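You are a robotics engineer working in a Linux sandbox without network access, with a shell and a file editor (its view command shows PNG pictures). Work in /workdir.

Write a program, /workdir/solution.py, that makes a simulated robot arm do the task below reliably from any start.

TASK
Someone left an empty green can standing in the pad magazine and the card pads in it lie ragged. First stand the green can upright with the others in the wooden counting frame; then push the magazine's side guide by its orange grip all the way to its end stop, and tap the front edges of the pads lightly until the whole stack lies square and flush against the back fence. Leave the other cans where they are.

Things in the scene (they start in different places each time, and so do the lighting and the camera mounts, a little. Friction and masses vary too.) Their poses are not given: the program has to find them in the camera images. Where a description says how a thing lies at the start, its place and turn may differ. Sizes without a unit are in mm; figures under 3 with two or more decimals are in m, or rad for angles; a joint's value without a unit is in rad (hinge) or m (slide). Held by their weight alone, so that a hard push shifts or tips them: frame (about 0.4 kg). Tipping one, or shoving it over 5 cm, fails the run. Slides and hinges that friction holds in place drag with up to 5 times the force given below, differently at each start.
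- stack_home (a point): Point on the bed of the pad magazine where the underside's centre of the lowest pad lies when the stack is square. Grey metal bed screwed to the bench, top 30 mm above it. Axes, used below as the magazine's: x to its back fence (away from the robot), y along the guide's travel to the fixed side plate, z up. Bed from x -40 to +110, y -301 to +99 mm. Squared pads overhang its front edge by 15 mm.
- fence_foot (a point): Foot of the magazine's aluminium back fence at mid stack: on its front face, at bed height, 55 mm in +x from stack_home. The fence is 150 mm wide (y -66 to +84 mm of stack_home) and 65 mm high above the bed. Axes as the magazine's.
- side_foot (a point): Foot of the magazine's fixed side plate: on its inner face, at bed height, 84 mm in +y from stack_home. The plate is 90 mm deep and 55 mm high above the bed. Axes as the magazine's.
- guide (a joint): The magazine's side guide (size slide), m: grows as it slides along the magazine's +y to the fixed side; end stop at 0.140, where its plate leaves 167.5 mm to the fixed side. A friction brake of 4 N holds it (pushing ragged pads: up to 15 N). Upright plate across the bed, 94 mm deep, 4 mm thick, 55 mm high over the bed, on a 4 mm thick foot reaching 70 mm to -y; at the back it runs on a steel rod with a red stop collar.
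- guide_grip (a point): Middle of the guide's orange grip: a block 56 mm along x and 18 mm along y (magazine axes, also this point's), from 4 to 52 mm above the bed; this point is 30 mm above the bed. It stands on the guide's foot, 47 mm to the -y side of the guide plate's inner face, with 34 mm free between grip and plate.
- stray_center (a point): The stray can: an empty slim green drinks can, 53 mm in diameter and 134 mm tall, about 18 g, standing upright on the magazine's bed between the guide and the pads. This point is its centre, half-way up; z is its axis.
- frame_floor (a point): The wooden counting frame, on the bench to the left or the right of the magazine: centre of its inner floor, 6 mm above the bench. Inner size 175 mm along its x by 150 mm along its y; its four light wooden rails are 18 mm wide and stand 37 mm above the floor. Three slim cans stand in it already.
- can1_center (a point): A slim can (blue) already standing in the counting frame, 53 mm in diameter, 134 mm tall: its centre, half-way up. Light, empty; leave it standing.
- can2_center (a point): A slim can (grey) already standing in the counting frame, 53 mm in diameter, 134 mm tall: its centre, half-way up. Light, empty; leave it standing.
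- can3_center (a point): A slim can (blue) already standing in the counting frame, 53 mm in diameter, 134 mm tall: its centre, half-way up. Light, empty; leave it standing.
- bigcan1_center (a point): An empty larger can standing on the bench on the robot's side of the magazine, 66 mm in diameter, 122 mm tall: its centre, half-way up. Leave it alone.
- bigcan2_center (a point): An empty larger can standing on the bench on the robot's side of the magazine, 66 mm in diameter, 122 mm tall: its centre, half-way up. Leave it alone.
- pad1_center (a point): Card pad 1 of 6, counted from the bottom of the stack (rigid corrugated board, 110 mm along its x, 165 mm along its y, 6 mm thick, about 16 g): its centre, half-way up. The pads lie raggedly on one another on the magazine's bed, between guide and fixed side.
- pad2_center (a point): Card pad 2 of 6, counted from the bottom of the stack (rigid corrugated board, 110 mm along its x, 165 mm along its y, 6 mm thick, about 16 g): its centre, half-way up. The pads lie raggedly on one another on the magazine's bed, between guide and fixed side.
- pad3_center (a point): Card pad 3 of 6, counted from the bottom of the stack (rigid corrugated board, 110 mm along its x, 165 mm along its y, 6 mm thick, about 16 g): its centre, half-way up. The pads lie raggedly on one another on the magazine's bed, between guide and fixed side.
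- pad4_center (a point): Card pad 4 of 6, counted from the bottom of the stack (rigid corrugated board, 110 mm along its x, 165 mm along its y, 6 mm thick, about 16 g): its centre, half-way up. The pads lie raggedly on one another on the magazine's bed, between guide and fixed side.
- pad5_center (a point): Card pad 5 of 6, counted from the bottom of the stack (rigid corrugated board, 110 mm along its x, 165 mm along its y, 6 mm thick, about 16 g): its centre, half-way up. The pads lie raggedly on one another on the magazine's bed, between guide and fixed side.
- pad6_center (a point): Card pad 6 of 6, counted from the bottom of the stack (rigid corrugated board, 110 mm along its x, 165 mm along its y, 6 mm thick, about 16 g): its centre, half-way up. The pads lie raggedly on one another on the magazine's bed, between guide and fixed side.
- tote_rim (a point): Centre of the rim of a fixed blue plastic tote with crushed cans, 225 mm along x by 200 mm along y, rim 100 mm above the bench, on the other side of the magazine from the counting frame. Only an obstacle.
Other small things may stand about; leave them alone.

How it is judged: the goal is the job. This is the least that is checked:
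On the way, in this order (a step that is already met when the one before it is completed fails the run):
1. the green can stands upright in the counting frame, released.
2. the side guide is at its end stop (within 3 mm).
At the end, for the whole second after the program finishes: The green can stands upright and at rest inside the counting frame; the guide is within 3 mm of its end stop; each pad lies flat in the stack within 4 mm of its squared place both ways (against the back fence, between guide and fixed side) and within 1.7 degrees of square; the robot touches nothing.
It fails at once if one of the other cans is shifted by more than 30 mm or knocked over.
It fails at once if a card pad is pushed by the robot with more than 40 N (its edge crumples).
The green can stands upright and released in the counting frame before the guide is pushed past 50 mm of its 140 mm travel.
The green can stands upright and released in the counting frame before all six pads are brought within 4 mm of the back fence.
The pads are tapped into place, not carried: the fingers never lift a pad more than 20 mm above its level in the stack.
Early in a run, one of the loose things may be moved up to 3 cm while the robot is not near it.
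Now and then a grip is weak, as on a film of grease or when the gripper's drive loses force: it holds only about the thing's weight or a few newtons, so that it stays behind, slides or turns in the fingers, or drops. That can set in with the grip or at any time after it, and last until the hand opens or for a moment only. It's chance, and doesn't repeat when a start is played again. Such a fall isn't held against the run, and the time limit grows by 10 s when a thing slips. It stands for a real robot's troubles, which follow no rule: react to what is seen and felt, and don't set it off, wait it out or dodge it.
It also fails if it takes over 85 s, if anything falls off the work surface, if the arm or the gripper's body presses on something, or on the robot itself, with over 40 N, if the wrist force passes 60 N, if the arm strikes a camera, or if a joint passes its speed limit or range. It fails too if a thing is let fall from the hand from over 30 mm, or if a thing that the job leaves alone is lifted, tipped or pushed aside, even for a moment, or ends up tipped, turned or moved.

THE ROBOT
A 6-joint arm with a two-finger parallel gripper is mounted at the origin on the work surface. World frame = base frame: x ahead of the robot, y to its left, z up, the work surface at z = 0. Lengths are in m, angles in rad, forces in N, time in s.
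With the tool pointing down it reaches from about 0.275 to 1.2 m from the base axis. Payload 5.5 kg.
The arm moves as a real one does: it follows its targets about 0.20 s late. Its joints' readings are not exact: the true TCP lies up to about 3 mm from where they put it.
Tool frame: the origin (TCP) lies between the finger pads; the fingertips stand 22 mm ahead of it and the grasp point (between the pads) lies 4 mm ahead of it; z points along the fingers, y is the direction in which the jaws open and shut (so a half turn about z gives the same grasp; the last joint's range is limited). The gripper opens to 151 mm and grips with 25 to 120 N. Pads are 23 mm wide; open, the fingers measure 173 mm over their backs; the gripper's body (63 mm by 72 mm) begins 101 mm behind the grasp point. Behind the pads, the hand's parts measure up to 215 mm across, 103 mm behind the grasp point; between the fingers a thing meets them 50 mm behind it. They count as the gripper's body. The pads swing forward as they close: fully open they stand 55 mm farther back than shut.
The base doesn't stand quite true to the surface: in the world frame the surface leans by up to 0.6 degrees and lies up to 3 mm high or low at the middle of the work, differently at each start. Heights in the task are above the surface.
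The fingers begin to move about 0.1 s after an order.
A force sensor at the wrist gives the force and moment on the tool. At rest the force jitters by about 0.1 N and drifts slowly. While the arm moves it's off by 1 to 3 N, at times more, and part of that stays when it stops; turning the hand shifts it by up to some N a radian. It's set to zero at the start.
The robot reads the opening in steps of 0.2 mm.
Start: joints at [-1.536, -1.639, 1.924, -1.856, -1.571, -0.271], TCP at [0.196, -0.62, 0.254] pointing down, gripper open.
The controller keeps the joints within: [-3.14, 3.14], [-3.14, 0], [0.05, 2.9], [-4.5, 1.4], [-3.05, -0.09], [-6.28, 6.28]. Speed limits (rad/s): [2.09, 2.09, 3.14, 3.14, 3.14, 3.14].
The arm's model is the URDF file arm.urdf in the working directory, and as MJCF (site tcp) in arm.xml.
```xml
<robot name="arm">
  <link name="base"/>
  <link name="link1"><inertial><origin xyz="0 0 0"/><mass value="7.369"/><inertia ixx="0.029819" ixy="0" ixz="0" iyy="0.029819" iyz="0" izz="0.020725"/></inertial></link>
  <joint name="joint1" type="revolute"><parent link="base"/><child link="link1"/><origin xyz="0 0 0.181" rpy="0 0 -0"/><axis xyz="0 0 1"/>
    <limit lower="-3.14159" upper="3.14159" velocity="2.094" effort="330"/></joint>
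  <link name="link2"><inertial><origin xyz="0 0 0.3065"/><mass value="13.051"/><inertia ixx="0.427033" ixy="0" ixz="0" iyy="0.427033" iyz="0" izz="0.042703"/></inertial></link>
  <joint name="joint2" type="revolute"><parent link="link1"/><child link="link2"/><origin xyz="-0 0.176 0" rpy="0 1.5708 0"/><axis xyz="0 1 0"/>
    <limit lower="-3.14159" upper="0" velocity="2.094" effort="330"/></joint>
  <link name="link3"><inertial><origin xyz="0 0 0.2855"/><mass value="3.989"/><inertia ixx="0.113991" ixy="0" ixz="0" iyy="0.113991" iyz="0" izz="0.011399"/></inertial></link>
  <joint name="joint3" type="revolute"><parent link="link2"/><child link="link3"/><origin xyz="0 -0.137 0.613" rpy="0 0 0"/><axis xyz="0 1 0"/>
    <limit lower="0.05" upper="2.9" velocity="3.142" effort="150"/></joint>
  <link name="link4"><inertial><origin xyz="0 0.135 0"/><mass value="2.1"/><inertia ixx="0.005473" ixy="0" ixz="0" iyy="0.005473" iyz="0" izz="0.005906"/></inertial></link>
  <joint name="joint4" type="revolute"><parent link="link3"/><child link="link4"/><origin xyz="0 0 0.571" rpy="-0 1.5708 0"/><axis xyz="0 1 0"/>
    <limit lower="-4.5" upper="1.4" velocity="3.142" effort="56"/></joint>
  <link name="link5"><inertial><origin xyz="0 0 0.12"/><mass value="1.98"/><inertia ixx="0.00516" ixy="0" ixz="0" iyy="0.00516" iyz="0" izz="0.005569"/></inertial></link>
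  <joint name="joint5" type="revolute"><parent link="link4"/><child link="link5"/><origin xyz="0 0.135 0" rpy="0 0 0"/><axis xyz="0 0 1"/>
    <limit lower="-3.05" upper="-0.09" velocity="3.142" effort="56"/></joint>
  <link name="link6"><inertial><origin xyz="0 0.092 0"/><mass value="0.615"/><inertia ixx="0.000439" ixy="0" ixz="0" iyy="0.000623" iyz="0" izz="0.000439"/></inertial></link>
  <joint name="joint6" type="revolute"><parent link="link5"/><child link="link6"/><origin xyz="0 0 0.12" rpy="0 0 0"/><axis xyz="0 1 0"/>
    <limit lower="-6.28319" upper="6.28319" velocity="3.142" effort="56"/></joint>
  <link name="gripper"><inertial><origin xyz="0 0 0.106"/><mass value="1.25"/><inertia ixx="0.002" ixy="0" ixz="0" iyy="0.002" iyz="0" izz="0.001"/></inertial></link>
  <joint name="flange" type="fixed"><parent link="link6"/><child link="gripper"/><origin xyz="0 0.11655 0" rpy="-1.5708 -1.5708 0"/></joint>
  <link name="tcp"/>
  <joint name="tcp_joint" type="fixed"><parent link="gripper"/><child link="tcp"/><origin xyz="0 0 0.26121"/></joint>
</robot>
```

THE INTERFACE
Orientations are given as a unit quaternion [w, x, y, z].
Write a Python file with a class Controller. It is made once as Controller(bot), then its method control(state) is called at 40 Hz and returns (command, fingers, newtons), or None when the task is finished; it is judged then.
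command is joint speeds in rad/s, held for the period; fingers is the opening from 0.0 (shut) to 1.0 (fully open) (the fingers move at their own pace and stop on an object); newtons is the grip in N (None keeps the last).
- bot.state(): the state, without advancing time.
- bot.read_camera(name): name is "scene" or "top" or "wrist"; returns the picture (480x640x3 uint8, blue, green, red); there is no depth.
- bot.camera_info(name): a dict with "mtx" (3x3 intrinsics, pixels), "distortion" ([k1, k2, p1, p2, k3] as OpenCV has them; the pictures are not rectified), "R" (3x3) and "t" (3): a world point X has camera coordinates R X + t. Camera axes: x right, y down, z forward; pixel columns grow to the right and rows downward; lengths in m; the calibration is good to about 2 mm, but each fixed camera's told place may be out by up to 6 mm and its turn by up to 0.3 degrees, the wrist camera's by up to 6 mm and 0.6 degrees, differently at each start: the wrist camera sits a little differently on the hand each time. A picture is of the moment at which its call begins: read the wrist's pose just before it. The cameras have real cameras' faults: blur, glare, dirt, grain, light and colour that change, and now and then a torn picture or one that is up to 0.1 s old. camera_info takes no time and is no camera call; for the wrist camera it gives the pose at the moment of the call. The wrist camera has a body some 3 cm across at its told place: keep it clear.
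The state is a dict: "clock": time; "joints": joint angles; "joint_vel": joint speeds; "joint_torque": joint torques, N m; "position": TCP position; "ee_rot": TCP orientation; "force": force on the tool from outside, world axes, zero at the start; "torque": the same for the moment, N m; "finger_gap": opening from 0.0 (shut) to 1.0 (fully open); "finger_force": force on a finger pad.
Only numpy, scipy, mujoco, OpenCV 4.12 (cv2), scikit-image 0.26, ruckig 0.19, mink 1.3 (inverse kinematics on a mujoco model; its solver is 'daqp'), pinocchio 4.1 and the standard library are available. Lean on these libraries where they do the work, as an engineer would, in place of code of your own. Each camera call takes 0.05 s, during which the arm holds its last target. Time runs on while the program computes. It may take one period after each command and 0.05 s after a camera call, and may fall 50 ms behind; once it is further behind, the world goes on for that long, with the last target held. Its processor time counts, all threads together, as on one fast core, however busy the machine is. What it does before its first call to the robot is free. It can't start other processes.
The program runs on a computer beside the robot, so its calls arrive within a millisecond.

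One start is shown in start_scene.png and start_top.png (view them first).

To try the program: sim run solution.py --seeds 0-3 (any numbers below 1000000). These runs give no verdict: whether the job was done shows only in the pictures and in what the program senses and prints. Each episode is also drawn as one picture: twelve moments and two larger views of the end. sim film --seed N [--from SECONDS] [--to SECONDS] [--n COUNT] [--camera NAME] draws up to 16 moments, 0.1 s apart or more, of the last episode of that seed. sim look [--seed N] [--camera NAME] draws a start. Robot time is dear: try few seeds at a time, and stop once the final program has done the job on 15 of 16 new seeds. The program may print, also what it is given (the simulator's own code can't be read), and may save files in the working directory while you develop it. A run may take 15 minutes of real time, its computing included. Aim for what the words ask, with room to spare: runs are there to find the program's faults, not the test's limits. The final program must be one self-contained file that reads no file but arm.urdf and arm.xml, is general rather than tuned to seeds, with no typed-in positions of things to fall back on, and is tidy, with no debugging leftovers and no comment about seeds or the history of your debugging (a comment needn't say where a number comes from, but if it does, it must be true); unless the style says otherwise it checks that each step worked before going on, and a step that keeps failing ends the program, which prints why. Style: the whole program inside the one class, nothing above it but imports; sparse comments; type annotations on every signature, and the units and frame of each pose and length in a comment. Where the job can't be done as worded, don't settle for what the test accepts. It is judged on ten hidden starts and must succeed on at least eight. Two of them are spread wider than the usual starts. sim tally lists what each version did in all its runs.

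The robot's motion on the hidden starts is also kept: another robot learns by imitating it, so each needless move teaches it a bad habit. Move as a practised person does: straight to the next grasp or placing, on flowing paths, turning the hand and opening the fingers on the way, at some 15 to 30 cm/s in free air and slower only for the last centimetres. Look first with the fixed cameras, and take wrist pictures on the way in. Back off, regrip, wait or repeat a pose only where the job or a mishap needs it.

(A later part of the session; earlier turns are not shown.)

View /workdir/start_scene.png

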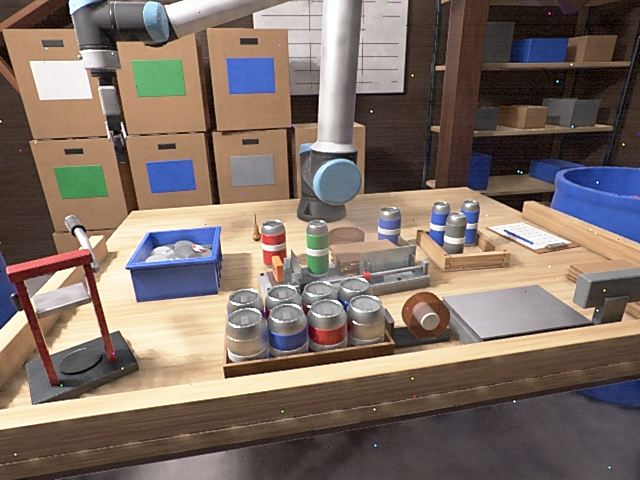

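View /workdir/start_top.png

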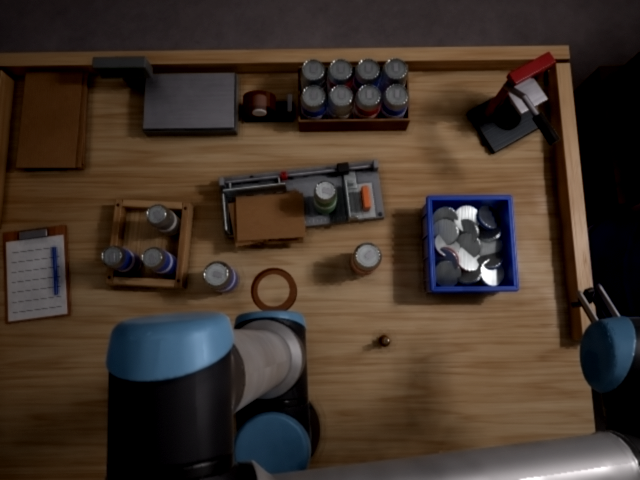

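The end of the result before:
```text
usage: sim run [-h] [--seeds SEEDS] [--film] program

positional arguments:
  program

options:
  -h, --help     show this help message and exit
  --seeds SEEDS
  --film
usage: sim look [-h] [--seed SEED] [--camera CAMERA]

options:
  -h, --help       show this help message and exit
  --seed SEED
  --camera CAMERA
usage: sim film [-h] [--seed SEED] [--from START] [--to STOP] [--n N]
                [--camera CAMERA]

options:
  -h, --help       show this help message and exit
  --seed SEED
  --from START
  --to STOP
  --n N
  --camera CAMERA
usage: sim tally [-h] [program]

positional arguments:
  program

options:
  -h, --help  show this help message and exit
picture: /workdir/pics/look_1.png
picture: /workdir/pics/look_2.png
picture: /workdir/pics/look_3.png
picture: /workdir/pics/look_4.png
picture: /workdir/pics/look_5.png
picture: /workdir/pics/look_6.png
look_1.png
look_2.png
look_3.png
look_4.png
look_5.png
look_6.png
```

```bash
cd /workdir; python -c "
import cv2,numpy as np
im=[cv2.imread(f'pics/look_{i}.png') for i in range(1,7)]
print(im[0].shape)
cv2.imwrite('m.png',np.vstack([np.hstack(im[:3]),np.hstack(im[3:])]))"
```

View /workdir/m.png

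```text
(480, 640, 3)
```

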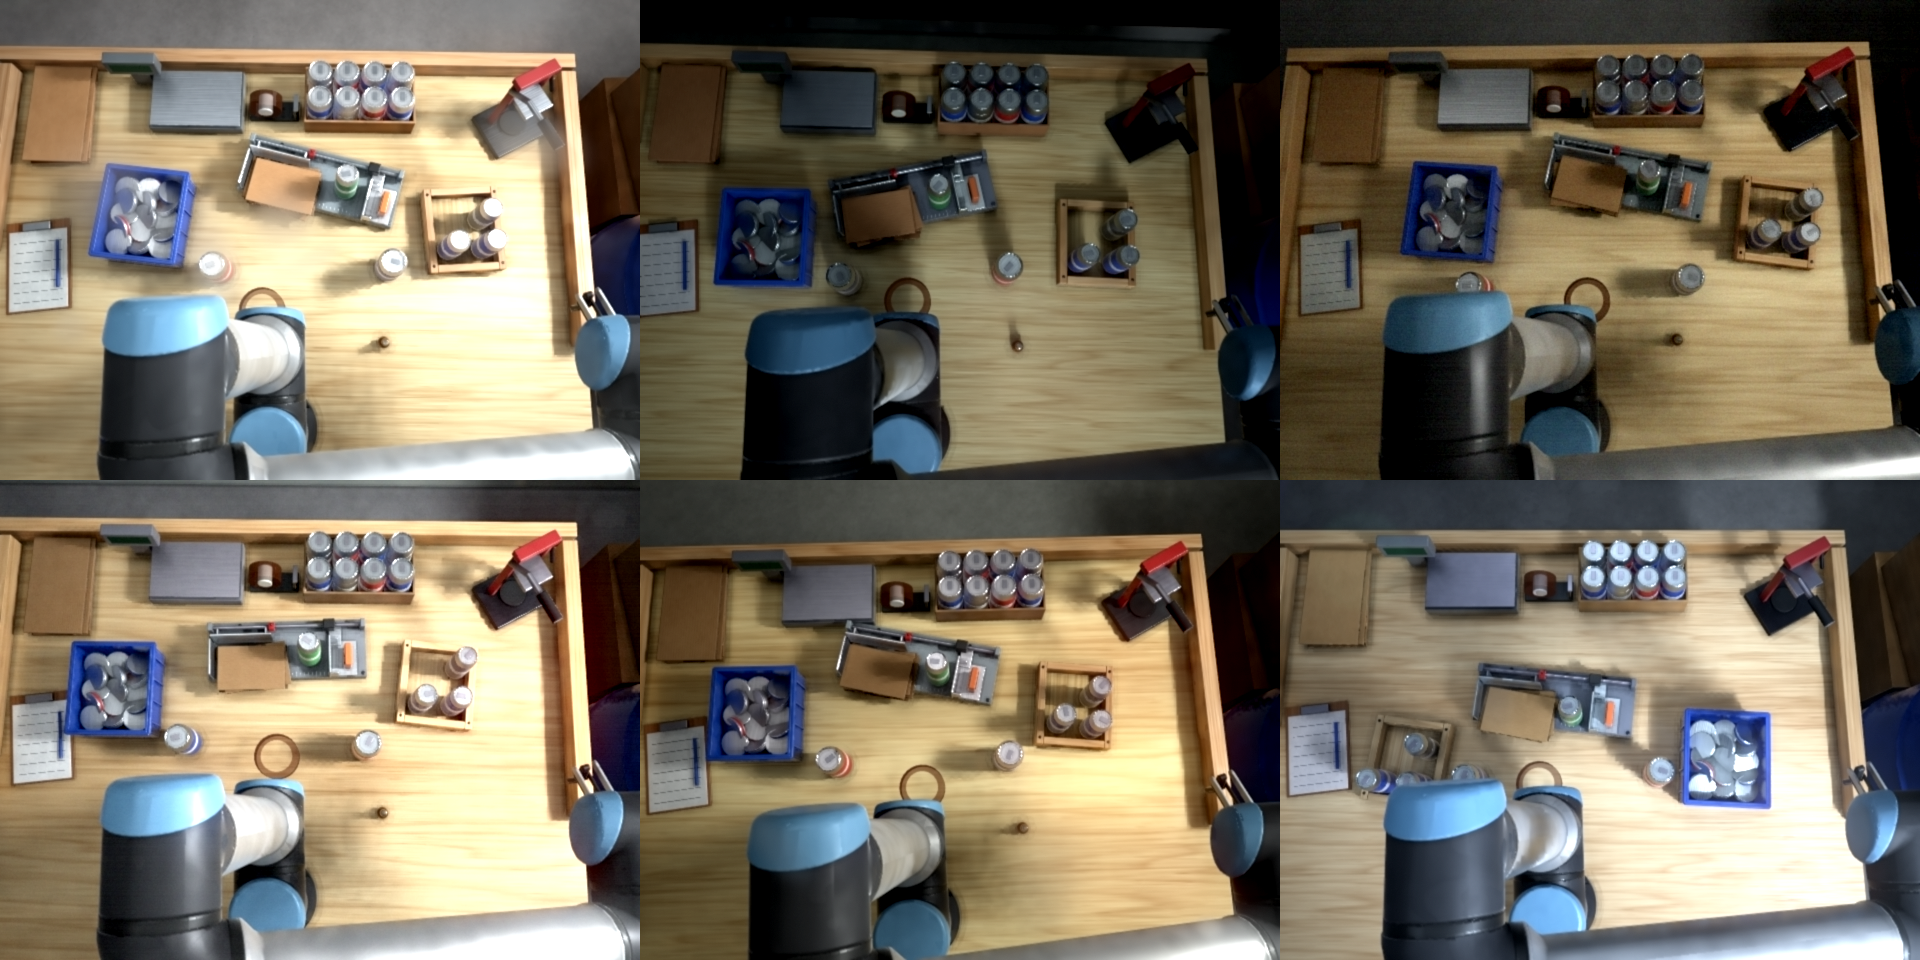

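```bash
cd /workdir; mkdir -p d; cat > probe0.py <<'E'
import numpy as np, cv2, pickle, time, os
class Controller:
    def __init__(s,bot):
        s.bot=bot
        d={}
        for n in ('top','scene','wrist'):
            i=bot.camera_info(n); d[n]=(i,[bot.read_camera(n) for k in range(3)])
        d['state']=bot.state()
        print(d['state']); 
        for n in ('top','scene','wrist'): print(n,d[n][0])
        pickle.dump(d,open(f'd/p0_{time.time():.3f}.pk','wb'))
    def control(s,st): return None
E
time sim run probe0.py --seeds 0; ls d
```

```text
seed 0: ran (1.75 s)
  peaks (forces smoothed over 0.04 s; joint_speed as a share of its limit): {'wrist_N': 0.04, 'joint_speed': 0.0}
  printed:
    {'clock': 0.45, 'joints': array([-1.53599642, -1.63869712,  1.9241977 , -1.85629596, -1.57079852,
           -0.27099526]), 'joint_vel': array([ 0.00141453, -0.00057862,  0.00041939, -0.00112501,  0.00015592,
           -0.00036329]), 'joint_torque': array([-1.79745448e-01, -3.98024765e+01, -4.73088937e+01, -4.54753366e+00,
           -4.44938547e-03,  2.40583316e-04]), 'position': array([ 0.19568442, -0.61986168,  0.25401012]), 'ee_rot': array([ 3.02806261e-07,  8.06551778e-01, -5.91163454e-01, -1.15561333e-06]), 'force': array([ 0.04745147, -0.04181769,  0.02769954]), 'torque': array([-0.00843917, -0.00647418, -0.0032628 ]), 'finger_force': 0.0, 'finger_gap': 0.9994562334217507}
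    top {'mtx': array([[534.63,   0.  , 319.5 ],
           [  0.  , 534.63, 239.5 ],
           [  0.  ,   0.  ,   1.  ]]), 'distortion': array([0., 0., 0., 0., 0.]), 'R': array([[ 0.01087111, -0.99993089, -0.00447554],
           [-0.9816676 , -0.00982059, -0.19034777],
           [ 0.19029067,  0.00646278, -0.98170652]]), 't': array([-0.09988894,  0.44800119,  1.27479991])}
    scene {'mtx': array([[392.58,   0.  , 317.79],
           [  0.  , 392.03, 239.69],
           [  0.  ,   0.  ,   1.  ]]), 'distortion': array([-0.05533,  0.06123, -0.00026,  0.00124, -0.02078]), 'R': array([[ 0.17181814,  0.98504393,  0.01292204],
           [ 0.3727014 , -0.05285582, -0.92644478],
           [-0.9119058 ,  0.16399608, -0.37620884]]), 't': array([ 0.02312977, -0.08720033,  1.50204201])}
    wrist {'mtx': array([[461.42,   0.  , 320.74],
           [  0.  , 461.4 , 245.12],
           [  0.  ,   0.  ,   1.  ]]), 'distortion': array([ 0.00547, -0.0467 , -0.00018, -0.0003 ,  0.03208]), 'R': array([[-9.53358549e-01, -3.01840151e-01, -3.13876634e-05],
           [-2.83207724e-01,  8.94472270e-01,  3.45995293e-01],
           [-1.04407196e-01,  3.29866460e-01, -9.38236248e-01]]), 't': array([-0.02452692,  0.54113574,  0.68490523])}
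1 run
p0_1799223518.894.pk

real	0m7.783s
user	0m0.038s
sys	0m0.008s
```

```bash
cd /workdir; cat > t.py <<'E'
import pickle,glob,numpy as np,cv2
from scipy.spatial.transform import Rotation as Ro
np.set_printoptions(precision=4,suppress=True)
d=pickle.load(open(glob.glob('d/p0*')[0],'rb'))
st=d['state'];q=st['ee_rot'];R=Ro.from_quat([*q[1:],q[0]]).as_matrix();print(R)
for n in ('top','scene','wrist'):
    i=d[n][0];c=-i['R'].T@i['t'];print(n,c)
print(R.T@(c-st['position']));print(R.T@i['R'].T)
cv2.imwrite('m.png',np.hstack([d[n][1][0] for n in ('top','scene','wrist')]))
E
python t.py; ls pics
```

View /workdir/m.png

```text
[[ 0.3011 -0.9536 -0.    ]
 [-0.9536 -0.3011  0.    ]
 [-0.      0.     -1.    ]]
top [ 0.1983 -0.1037  1.3363]
scene [ 1.3982 -0.2737  0.484 ]
wrist [ 0.2014 -0.7174  0.4554]
[ 0.0947  0.0239 -0.2014]
[[ 0.0008 -0.9382 -0.346 ]
 [ 1.      0.0008  0.0003]
 [ 0.     -0.346   0.9382]]
look_1.png
look_2.png
look_3.png
look_4.png
look_5.png
look_6.png
```

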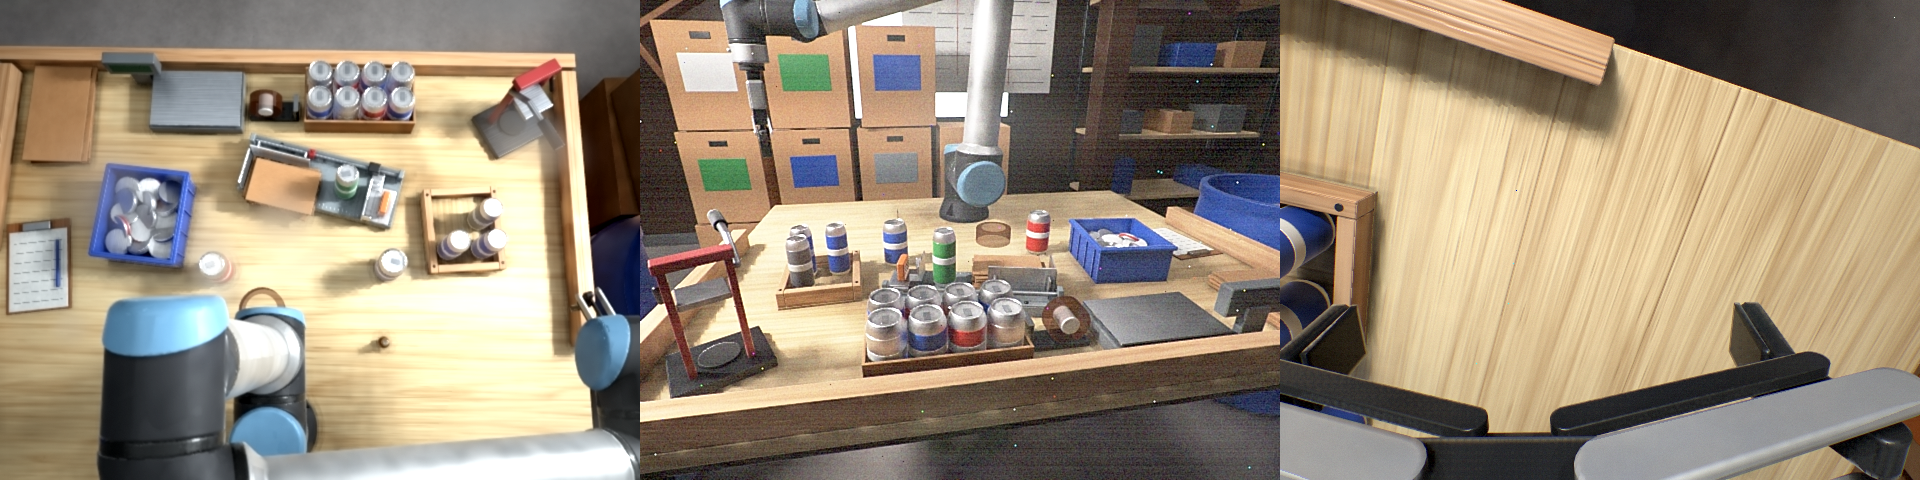

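```bash
cd /workdir; cat > pb.py <<'E'
import numpy as np, cv2, pickle, time, mujoco
from scipy.spatial.transform import Rotation as Ro
class Base:
    def __init__(s,bot):
        s.bot=bot; s.m=mujoco.MjModel.from_xml_path('arm.xml'); s.d=mujoco.MjData(s.m)
        s.st=bot.state(); s.q=s.st['joints'].copy(); s.f=1.0; s.log=[]; s.pics=[]
        s.p=np.r_[s.st['position'],np.arctan2(-.9536,.3011)]
        s.g=s.run()
    def ik(s,p):
        q=s.q.copy(); Rt=Ro.from_euler('z',p[3]).as_matrix()@np.diag([1,-1,-1.])
        for i in range(4):
            s.d.qpos[:]=q; mujoco.mj_kinematics(s.m,s.d); mujoco.mj_comPos(s.m,s.d)
            J=np.zeros((6,6)); mujoco.mj_jacSite(s.m,s.d,J[:3],J[3:],0)
            e=np.r_[p[:3]-s.d.site_xpos[0],Ro.from_matrix(Rt@s.d.site_xmat[0].reshape(3,3).T).as_rotvec()]
            q+=np.linalg.solve(J,e)
        return q
    def go(s,p,T,wait=0.5,snaps=()):
        p0=s.p.copy(); n=int(T*40); p=np.array(p,float)
        for i in range(1,n+1+int(wait*40)):
            u=min(i/n,1); s.p=p0+(p-p0)*(10*u**3-15*u**4+6*u**5)
            if i in snaps: s.snap('wrist')
            q=s.ik(s.p); v=(q-s.q)*40; s.q=q
            yield v
    def snap(s,n):
        st=s.bot.state(); i=s.bot.camera_info(n); s.pics.append((n,i,s.bot.read_camera(n),st))
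    def control(s,st):
        s.st=st
        v=next(s.g,None)
        s.log.append((st,s.q.copy(),s.p.copy()))
        if v is None:
            pickle.dump((s.log,s.pics),open(f'd/{s.name}_{time.time():.3f}.pk','wb')); return None
        return v,s.f,None
E
cat pb.py > probe1.py; cat >> probe1.py <<'E'
class Controller(Base):
    name='p1'
    def run(s):
        s.snap('top'); s.snap('scene'); s.snap('wrist')
        yield from s.go([.55,-.35,.30,-.2],2.5,snaps=(50,))
        s.snap('wrist')
        yield from s.go([.58,-.15,.28,-.2],1.5)
        s.snap('wrist');s.snap('top')
        yield from s.go([.58,-.0,.22,-.2],1.5)
        s.snap('wrist')
        yield from s.go([.95,-.2,.42,-.17],2.5)
        yield from s.go([1.1,-.22,.33,-.17],1.5)
        for f in (1,.6,.35,0):
            s.f=f
            yield from s.go(s.p,1)
            s.snap('scene');s.snap('wrist')
        yield from s.go([1.1,-.22,.33,-.17+np.pi/2],2)
        for f in (0,.6):
            s.f=f
            yield from s.go(s.p,1)
            s.snap('scene')
E
sim run probe1.py --seeds 0; cat > t.py <<'E'
import pickle,glob,numpy as np,cv2
log,pics=pickle.load(open(sorted(glob.glob('d/p1*'))[-1],'rb'))
w=[p[2] for p in pics if p[0]=='wrist']; sc=[p[2] for p in pics if p[0]=='scene'][1:]
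cv2.imwrite('m.png',np.vstack([np.hstack(w[i:i+3]) for i in (0,3,6)]))
cv2.imwrite('m2.png',np.vstack([np.hstack(sc[i:i+3]) for i in (0,3)]))
for st,q,p in log[:125:2]: print(round(st['clock'],3),np.round(st['position'],4),np.round(p,4),np.round(st['joint_vel'][0],3),np.round(st['force'],1))
print(np.abs(log[-1][0]['joints']-log[-1][1]))
print([(round(s['clock'],2),round(s['finger_gap'],3)) for s,_,_ in log[500:760:4]])
E
python t.py
```

View /workdir/m.png

View /workdir/m2.png

```text
seed 0: ran (25.7 s)
  peaks (forces smoothed over 0.04 s; joint_speed as a share of its limit): {'wrist_N': 1.91, 'joint_speed': 0.46}
seed 0 drawn, picture: /workdir/pics/film_2_0.png
1 run
0.0 [ 0.1957 -0.6199  0.254 ] [ 0.1957 -0.6199  0.254  -1.2649] 0.0 [0. 0. 0.]
0.2 [ 0.1957 -0.6199  0.254 ] [ 0.1958 -0.6198  0.254  -1.2647] -0.001 [-0.1 -0.  -0.1]
0.25 [ 0.1957 -0.6199  0.254 ] [ 0.1961 -0.6195  0.2541 -1.2637] -0.001 [-0.  -0.1 -0. ]
0.3 [ 0.1957 -0.6198  0.254 ] [ 0.1968 -0.619   0.2541 -1.2617] 0.001 [-0.1 -0.  -0. ]
0.35 [ 0.1958 -0.6198  0.254 ] [ 0.1979 -0.6181  0.2543 -1.2582] 0.003 [-0.1  0.1  0.1]
0.4 [ 0.196  -0.6196  0.254 ] [ 0.1996 -0.6168  0.2545 -1.253 ] 0.011 [-0.3 -0.2  0.1]
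0.45 [ 0.1964 -0.6193  0.2541] [ 0.202  -0.615   0.2548 -1.2459] 0.02 [-0.2 -0.3  0.1]
0.5 [ 0.1972 -0.6187  0.2542] [ 0.2051 -0.6127  0.2552 -1.2366] 0.032 [-0.4 -0.3 -0.1]
0.55 [ 0.1984 -0.6178  0.2543] [ 0.2089 -0.6097  0.2557 -1.2251] 0.047 [-0.6 -0.3 -0.6]
0.6 [ 0.2002 -0.6164  0.2546] [ 0.2136 -0.6062  0.2563 -1.2111] 0.068 [-0.8 -0.4 -0.4]
0.65 [ 0.2025 -0.6147  0.2549] [ 0.219  -0.6021  0.257  -1.1948] 0.088 [-0.7  0.1 -0. ]
0.7 [ 0.2055 -0.6124  0.2552] [ 0.2253 -0.5973  0.2578 -1.176 ] 0.111 [-1.2 -0.4 -0.2]
0.75 [ 0.2093 -0.6096  0.2557] [ 0.2324 -0.5919  0.2588 -1.1547] 0.138 [-1.5 -0.8  0.1]
0.8 [ 0.2137 -0.6062  0.2563] [ 0.2402 -0.5859  0.2598 -1.1311] 0.166 [-1.1 -0.2 -0.5]
0.85 [ 0.219  -0.6022  0.257 ] [ 0.2489 -0.5793  0.2609 -1.1051] 0.194 [-0.5 -1.2  0. ]
0.9 [ 0.2251 -0.5977  0.2578] [ 0.2582 -0.5722  0.2621 -1.0769] 0.223 [-1.1 -0.8 -0.4]
0.95 [ 0.2319 -0.5925  0.2587] [ 0.2683 -0.5645  0.2634 -1.0467] 0.253 [-1.1 -1.1 -0.7]
1.0 [ 0.2396 -0.5868  0.2597] [ 0.279  -0.5564  0.2648 -1.0145] 0.283 [-0.6 -0.2 -0.7]
1.05 [ 0.248  -0.5805  0.2608] [ 0.2903 -0.5478  0.2663 -0.9806] 0.314 [-0.8 -0.2  0. ]
1.1 [ 0.2571 -0.5736  0.2619] [ 0.3021 -0.5388  0.2678 -0.9451] 0.345 [-0.6 -0.4 -0.4]
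1.15 [ 0.2669 -0.5662  0.2632] [ 0.3143 -0.5295  0.2694 -0.9083] 0.372 [-0.2 -0.3 -0.2]
1.2 [ 0.2774 -0.5583  0.2646] [ 0.3269 -0.5199  0.271  -0.8704] 0.402 [ 0.1  0.5 -0.5]
1.25 [ 0.2884 -0.55    0.266 ] [ 0.3398 -0.5101  0.2727 -0.8317] 0.429 [-0.9 -0.2  0. ]
1.3 [ 0.3    -0.5413  0.2675] [ 0.353  -0.5001  0.2744 -0.7922] 0.454 [-1.8 -0.4 -0.4]
1.35 [ 0.312  -0.5323  0.269 ] [ 0.3662 -0.49    0.2761 -0.7524] 0.475 [-1.1  0.6 -1.5]
1.45 [ 0.3368 -0.5135  0.2723] [ 0.3795 -0.4799  0.2779 -0.7125] 0.479 [ 1.3  0.1 -0.1]
1.5 [ 0.3476 -0.5052  0.2737] [ 0.3927 -0.4698  0.2796 -0.6727] 0.391 [0.6 1.4 0.1]
1.55 [ 0.3572 -0.4977  0.275 ] [ 0.4058 -0.4598  0.2813 -0.6333] 0.404 [-1.1  0.2  0. ]
1.6 [ 0.3675 -0.4898  0.2763] [ 0.4187 -0.45    0.283  -0.5945] 0.444 [-1.   0.4  0.1]
1.65 [ 0.3788 -0.4813  0.2777] [ 0.4314 -0.4404  0.2846 -0.5566] 0.479 [-0.5  0.3  0.6]
1.7 [ 0.3907 -0.4723  0.2793] [ 0.4436 -0.431   0.2862 -0.5198] 0.505 [-0.7 -0.2 -0.2]
1.75 [ 0.403  -0.463   0.2809] [ 0.4554 -0.4221  0.2877 -0.4844] 0.514 [-0.6  0.7 -0.5]
1.8 [ 0.4154 -0.4536  0.2825] [ 0.4667 -0.4135  0.2892 -0.4504] 0.516 [-1.   0.4 -0.4]
1.85 [ 0.4277 -0.4443  0.2841] [ 0.4774 -0.4053  0.2906 -0.4183] 0.51 [ 0.4 -0.2 -0.5]
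1.9 [ 0.4397 -0.4351  0.2857] [ 0.4874 -0.3976  0.2919 -0.388 ] 0.497 [ 0.3 -0.2 -0. ]
1.95 [ 0.4514 -0.4262  0.2872] [ 0.4968 -0.3905  0.2931 -0.3599] 0.481 [ 1.   0.3 -0.6]
2.0 [ 0.4626 -0.4176  0.2887] [ 0.5055 -0.3839  0.2942 -0.3339] 0.46 [-0.1  0.1  0.1]
2.05 [ 0.4732 -0.4094  0.2901] [ 0.5133 -0.3779  0.2952 -0.3102] 0.436 [1.1 0.5 0.1]
2.1 [ 0.4833 -0.4016  0.2914] [ 0.5204 -0.3725  0.2962 -0.289 ] 0.408 [-0.3  0.4  0.6]
2.15 [ 0.4928 -0.3944  0.2926] [ 0.5267 -0.3678  0.297  -0.2702] 0.379 [-0.6  0.9 -0.4]
2.2 [ 0.5015 -0.3876  0.2937] [ 0.5321 -0.3636  0.2977 -0.2538] 0.347 [-0.9  0.1  0.1]
2.25 [ 0.5095 -0.3815  0.2948] [ 0.5367 -0.3601  0.2983 -0.2399] 0.315 [0.3 0.3 0.6]
2.3 [ 0.5167 -0.3759  0.2957] [ 0.5406 -0.3572  0.2988 -0.2283] 0.283 [-0.   1.1  0.5]
2.35 [ 0.5231 -0.3709  0.2966] [ 0.5437 -0.3548  0.2992 -0.2191] 0.249 [ 0.2  0.3 -0.5]
2.4 [ 0.5288 -0.3665  0.2973] [ 0.546  -0.353   0.2995 -0.2119] 0.215 [-0.   0.3 -0.6]
2.45 [ 0.5337 -0.3627  0.2979] [ 0.5478 -0.3517  0.2997 -0.2068] 0.181 [-0.1  0.9 -0.2]
2.5 [ 0.5378 -0.3595  0.2984] [ 0.5489 -0.3508  0.2999 -0.2033] 0.151 [-0.2  0.2 -0.4]
2.55 [ 0.5412 -0.3569  0.2989] [ 0.5496 -0.3503  0.2999 -0.2012] 0.121 [-0.1  0.2 -0. ]
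2.6 [ 0.5438 -0.3548  0.2992] [ 0.5499 -0.3501  0.3    -0.2003] 0.096 [-0.2 -0.1 -0.2]
2.65 [ 0.5459 -0.3532  0.2995] [ 0.55 -0.35  0.3  -0.2 ] 0.071 [ 0.1  0.1 -0.1]
2.7 [ 0.5474 -0.3521  0.2997] [ 0.55 -0.35  0.3  -0.2 ] 0.05 [-0.3  0.4 -0.4]
2.75 [ 0.5484 -0.3513  0.2998] [ 0.55 -0.35  0.3  -0.2 ] 0.034 [-0.3  0.3 -0.5]
2.8 [ 0.549  -0.3508  0.2999] [ 0.55 -0.35  0.3  -0.2 ] 0.02 [-0.2 -0.  -0.4]
2.85 [ 0.5494 -0.3504  0.2999] [ 0.55 -0.35  0.3  -0.2 ] 0.013 [-0.5 -0.3 -0.1]
2.9 [ 0.5497 -0.3503  0.3   ] [ 0.55 -0.35  0.3  -0.2 ] 0.008 [-0.4 -0.3 -0.1]
2.95 [ 0.5498 -0.3501  0.3   ] [ 0.55 -0.35  0.3  -0.2 ] 0.005 [-0.4 -0.1 -0.1]
3.0 [ 0.5499 -0.3501  0.3   ] [ 0.55 -0.35  0.3  -0.2 ] 0.002 [-0.5 -0.3 -0.1]
3.05 [ 0.5499 -0.3501  0.3   ] [ 0.55 -0.35  0.3  -0.2 ] 0.001 [-0.4 -0.2 -0.2]
3.1 [ 0.55 -0.35  0.3 ] [ 0.55 -0.35  0.3  -0.2 ] 0.001 [-0.4 -0.  -0.2]
3.15 [ 0.55 -0.35  0.3 ] [ 0.55 -0.35  0.3  -0.2 ] 0.0 [-0.4 -0.2 -0.4]
3.2 [ 0.55 -0.35  0.3 ] [ 0.55 -0.35  0.3  -0.2 ] 0.001 [-0.5 -0.2 -0.2]
3.3 [ 0.55 -0.35  0.3 ] [ 0.55   -0.3498  0.3    -0.2   ] 0.001 [-0.4 -0.2 -0.2]
3.35 [ 0.55 -0.35  0.3 ] [ 0.5502 -0.349   0.2999 -0.2   ] 0.0 [-0.4 -0.2 -0.1]
[1.07266247e-05 8.86352949e-07 1.95397333e-05 1.01408178e-05
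 5.09577009e-06 2.42932220e-05]
[(12.9, 0.999), (13.0, 0.999), (13.1, 0.999), (13.2, 0.999), (13.3, 0.999), (13.4, 0.999), (13.5, 0.999), (13.6, 0.999), (13.7, 0.999), (13.8, 0.999), (13.9, 0.999), (14.1, 0.999), (14.2, 0.934), (14.3, 0.842), (14.4, 0.728), (14.5, 0.605), (14.6, 0.599), (14.7, 0.599), (14.8, 0.599), (14.9, 0.599), (15.0, 0.599), (15.1, 0.599), (15.2, 0.599), (15.3, 0.599), (15.4, 0.599), (15.5, 0.599), (15.7, 0.599), (15.8, 0.506), (15.9, 0.399), (16.0, 0.35), (16.1, 0.35), (16.2, 0.35), (16.3, 0.35), (16.4, 0.35), (16.5, 0.35), (16.6, 0.35), (16.7, 0.35), (16.8, 0.35), (16.9, 0.35), (17.0, 0.35), (17.1, 0.35), (17.3, 0.35), (17.4, 0.255), (17.5, 0.15), (17.6, 0.043), (17.7, 0.0), (17.8, 0.0), (17.9, 0.0), (18.0, 0.0), (18.1, 0.0), (18.2, 0.0), (18.3, -0.0), (18.4, 0.0), (18.5, 0.0), (18.6, -0.0), (18.7, -0.0), (18.9, -0.0), (19.0, -0.0), (19.1, 0.0), (19.2, 0.0), (19.3, 0.0), (19.4, -0.0), (19.5, 0.0), (19.6, 0.0), (19.7, 0.0)]
```

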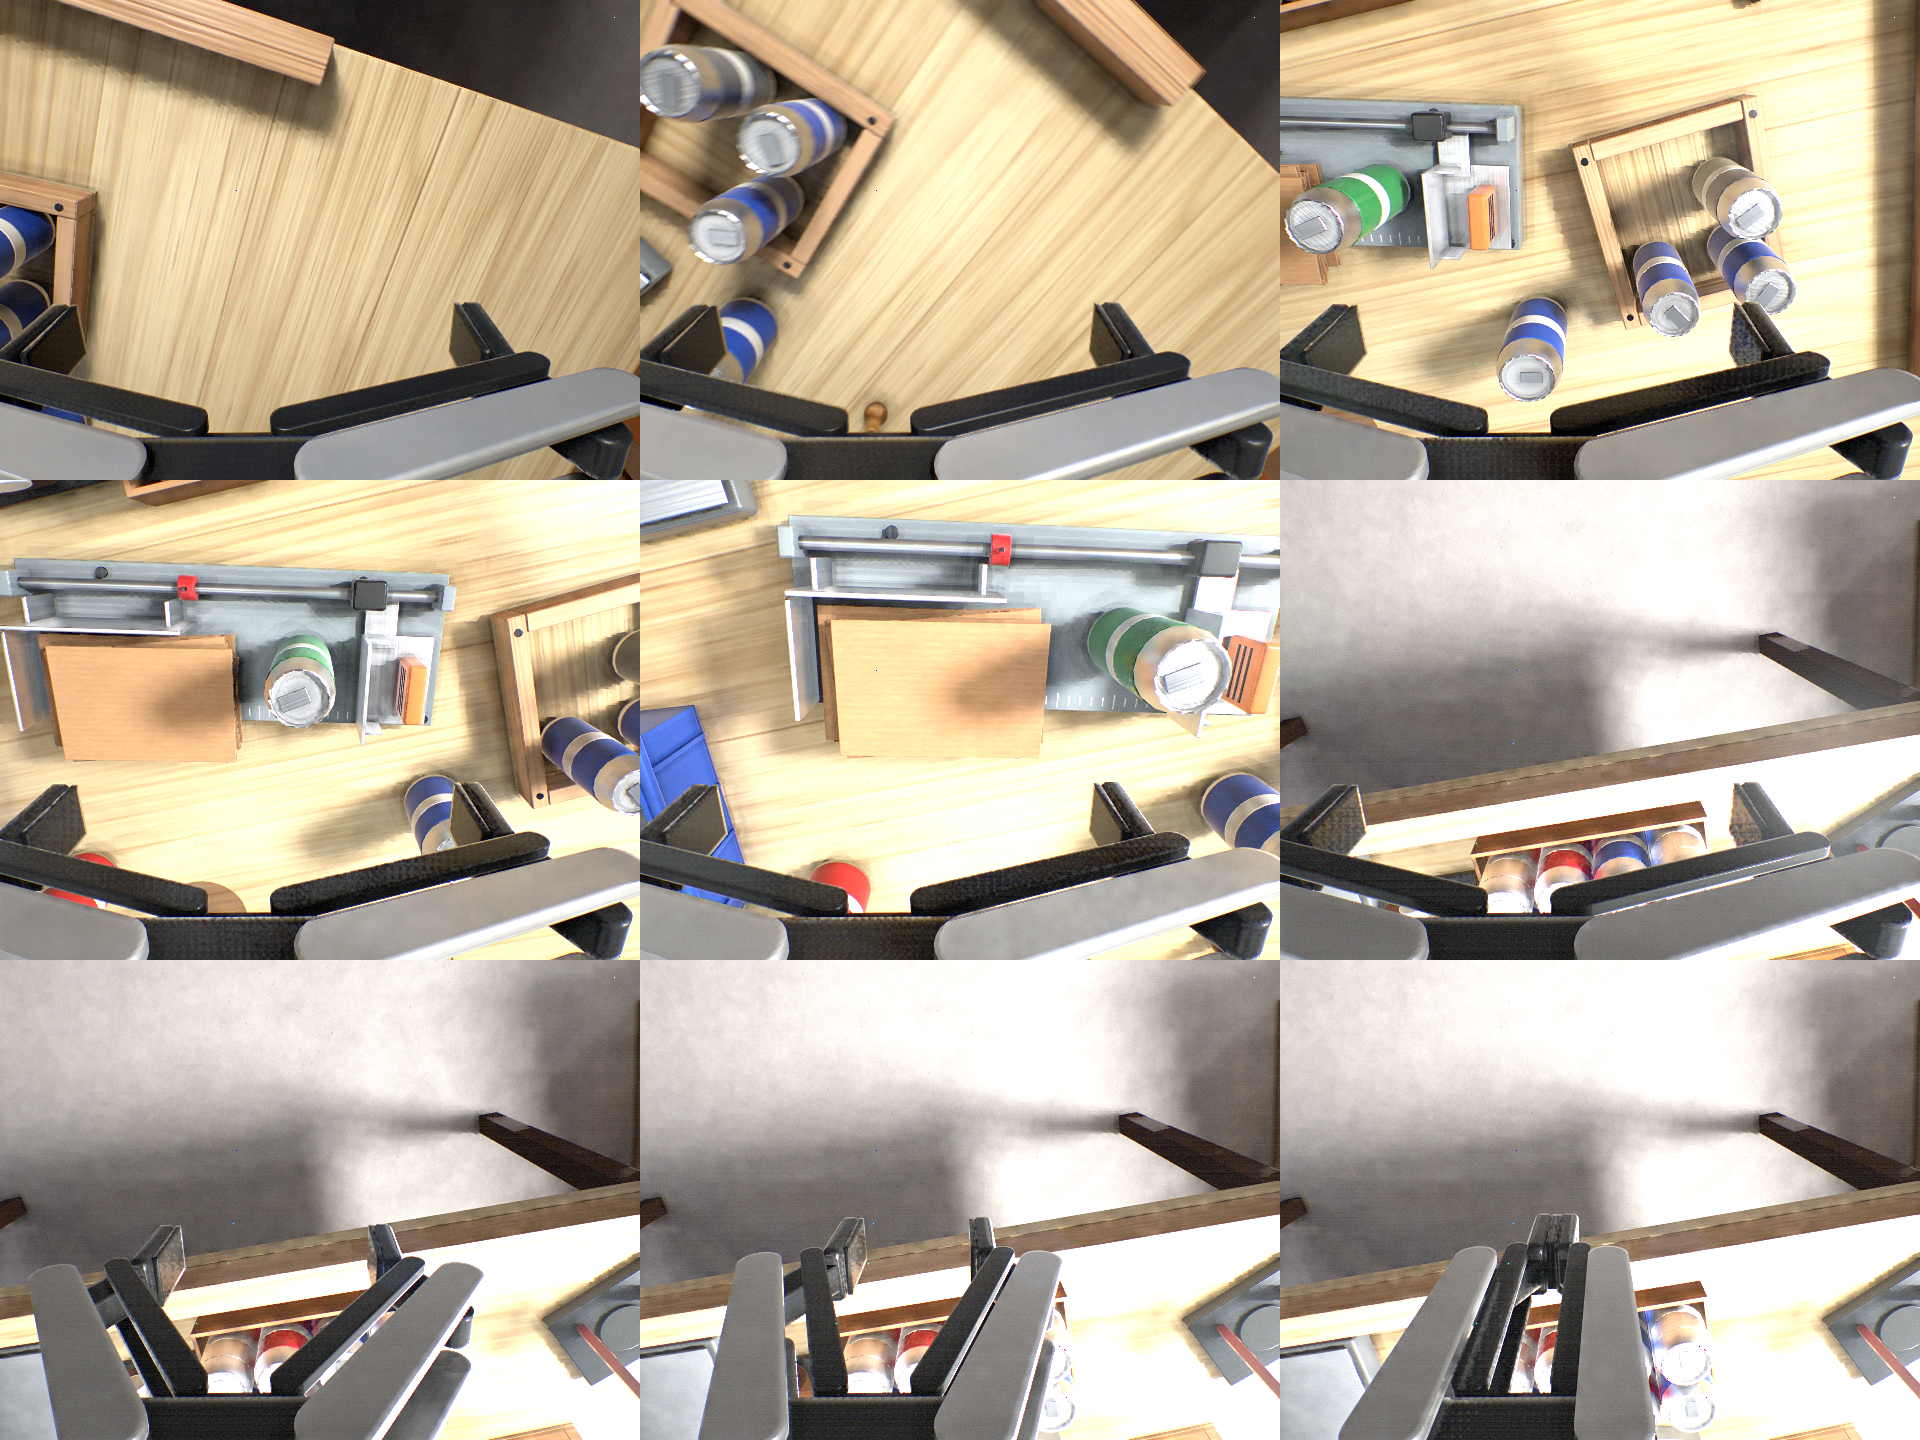

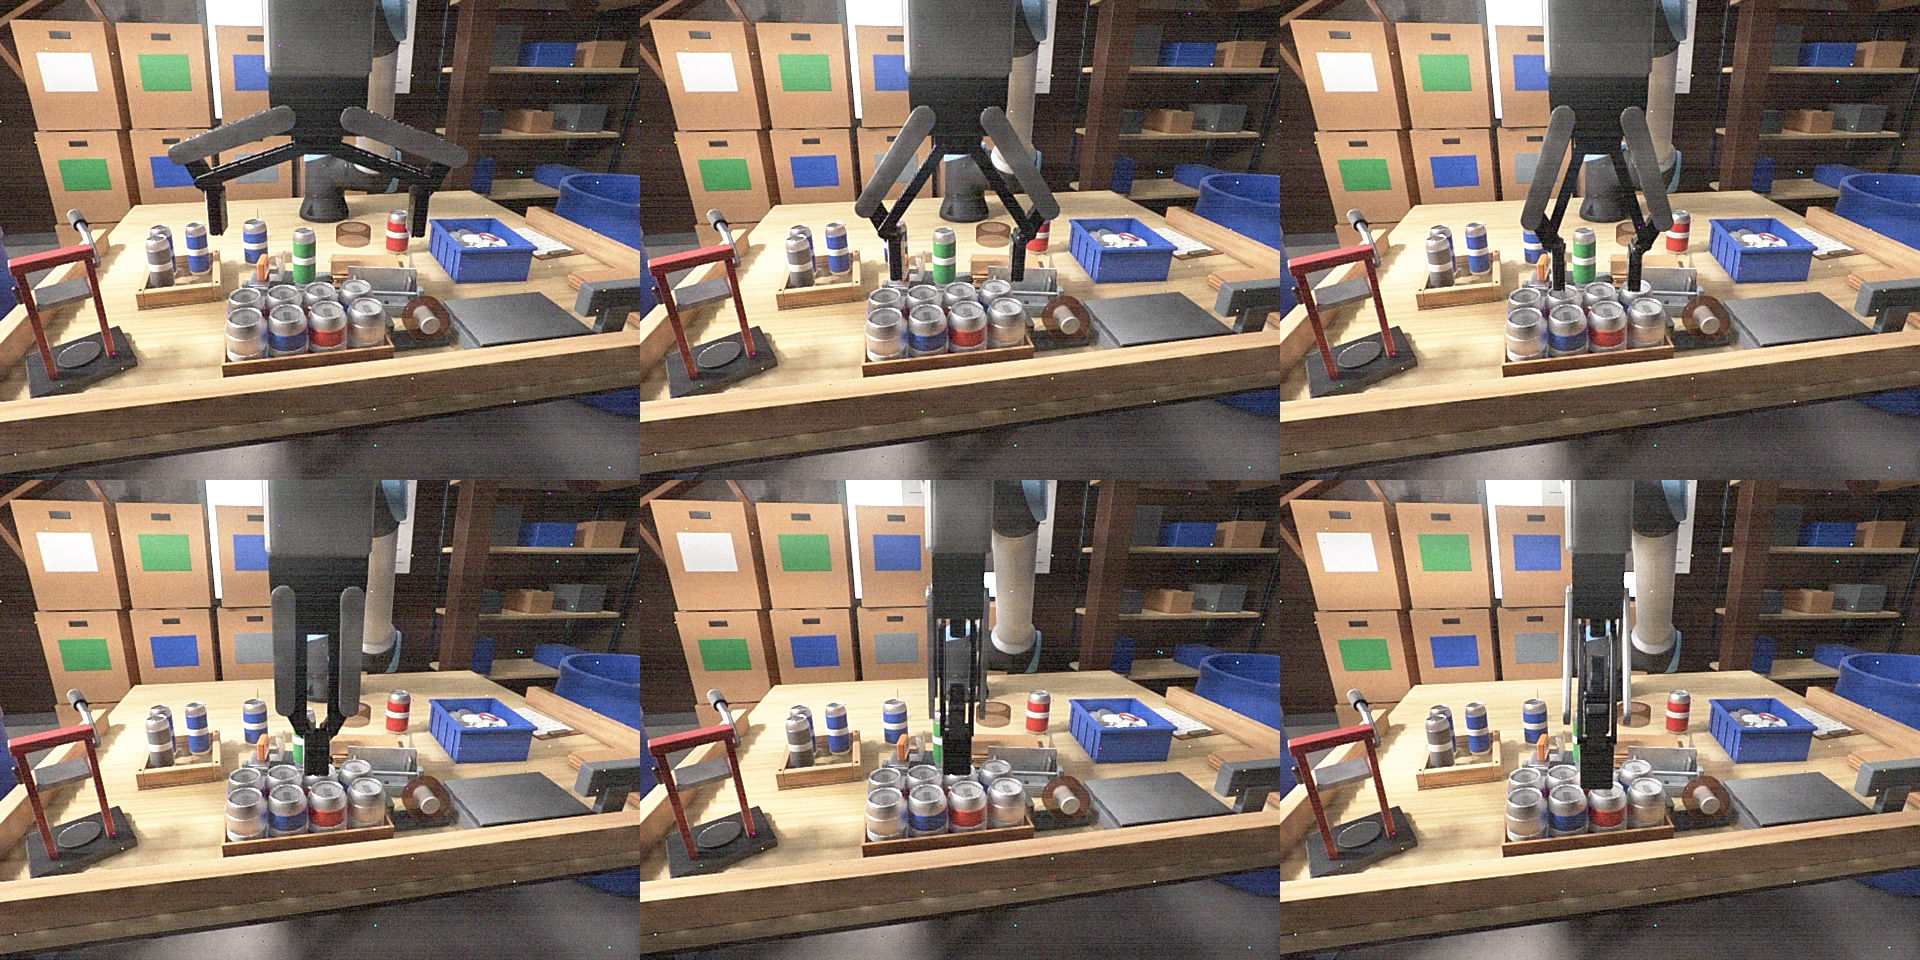

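```bash
cd /workdir; cat > t.py <<'E'
import pickle,glob,numpy as np,cv2
from scipy.spatial.transform import Rotation as Ro
log,pics=pickle.load(open(sorted(glob.glob('d/p1*'))[-1],'rb'))
sc=[p for p in pics if p[0]=='scene'][1:]
out=[]
for k,(n,i,im,st) in enumerate(sc):
    q=st['ee_rot'];R=Ro.from_quat([*q[1:],q[0]]).as_matrix()
    S=4
    a,z=np.meshgrid(np.arange(-75*S,75*S)/S/1e3,np.arange(-140*S,40*S)/S/1e3)
    P=np.stack([0*a-(-0.012 if k<4 else 0),a,z],-1) if k<4 else np.stack([a,0*a,z],-1)
    W=P.reshape(-1,3)@R.T+st['position']
    uv=cv2.projectPoints(W,cv2.Rodrigues(i['R'])[0],i['t'],i['mtx'],i['distortion'])[0].reshape(*a.shape,2).astype('f4')
    o=cv2.remap(im,uv,None,cv2.INTER_CUBIC); o=(255*(o/255.)**.6).astype('u1')
    for zz in range(-140,40,20): cv2.line(o,(0,(zz+140)*S),(600,(zz+140)*S),(0,255,0),1);cv2.putText(o,str(zz),(0,(zz+140)*S),0,.5,(0,0,255))
    for zz in range(-60,70,20): cv2.line(o,((zz+75)*S,0),((zz+75)*S,800),(0,255,0),1)
    out.append(o)
cv2.imwrite('m.png',np.vstack([np.hstack(out[:3]),np.hstack(out[3:])]))
E
python t.py
```

View /workdir/m.png

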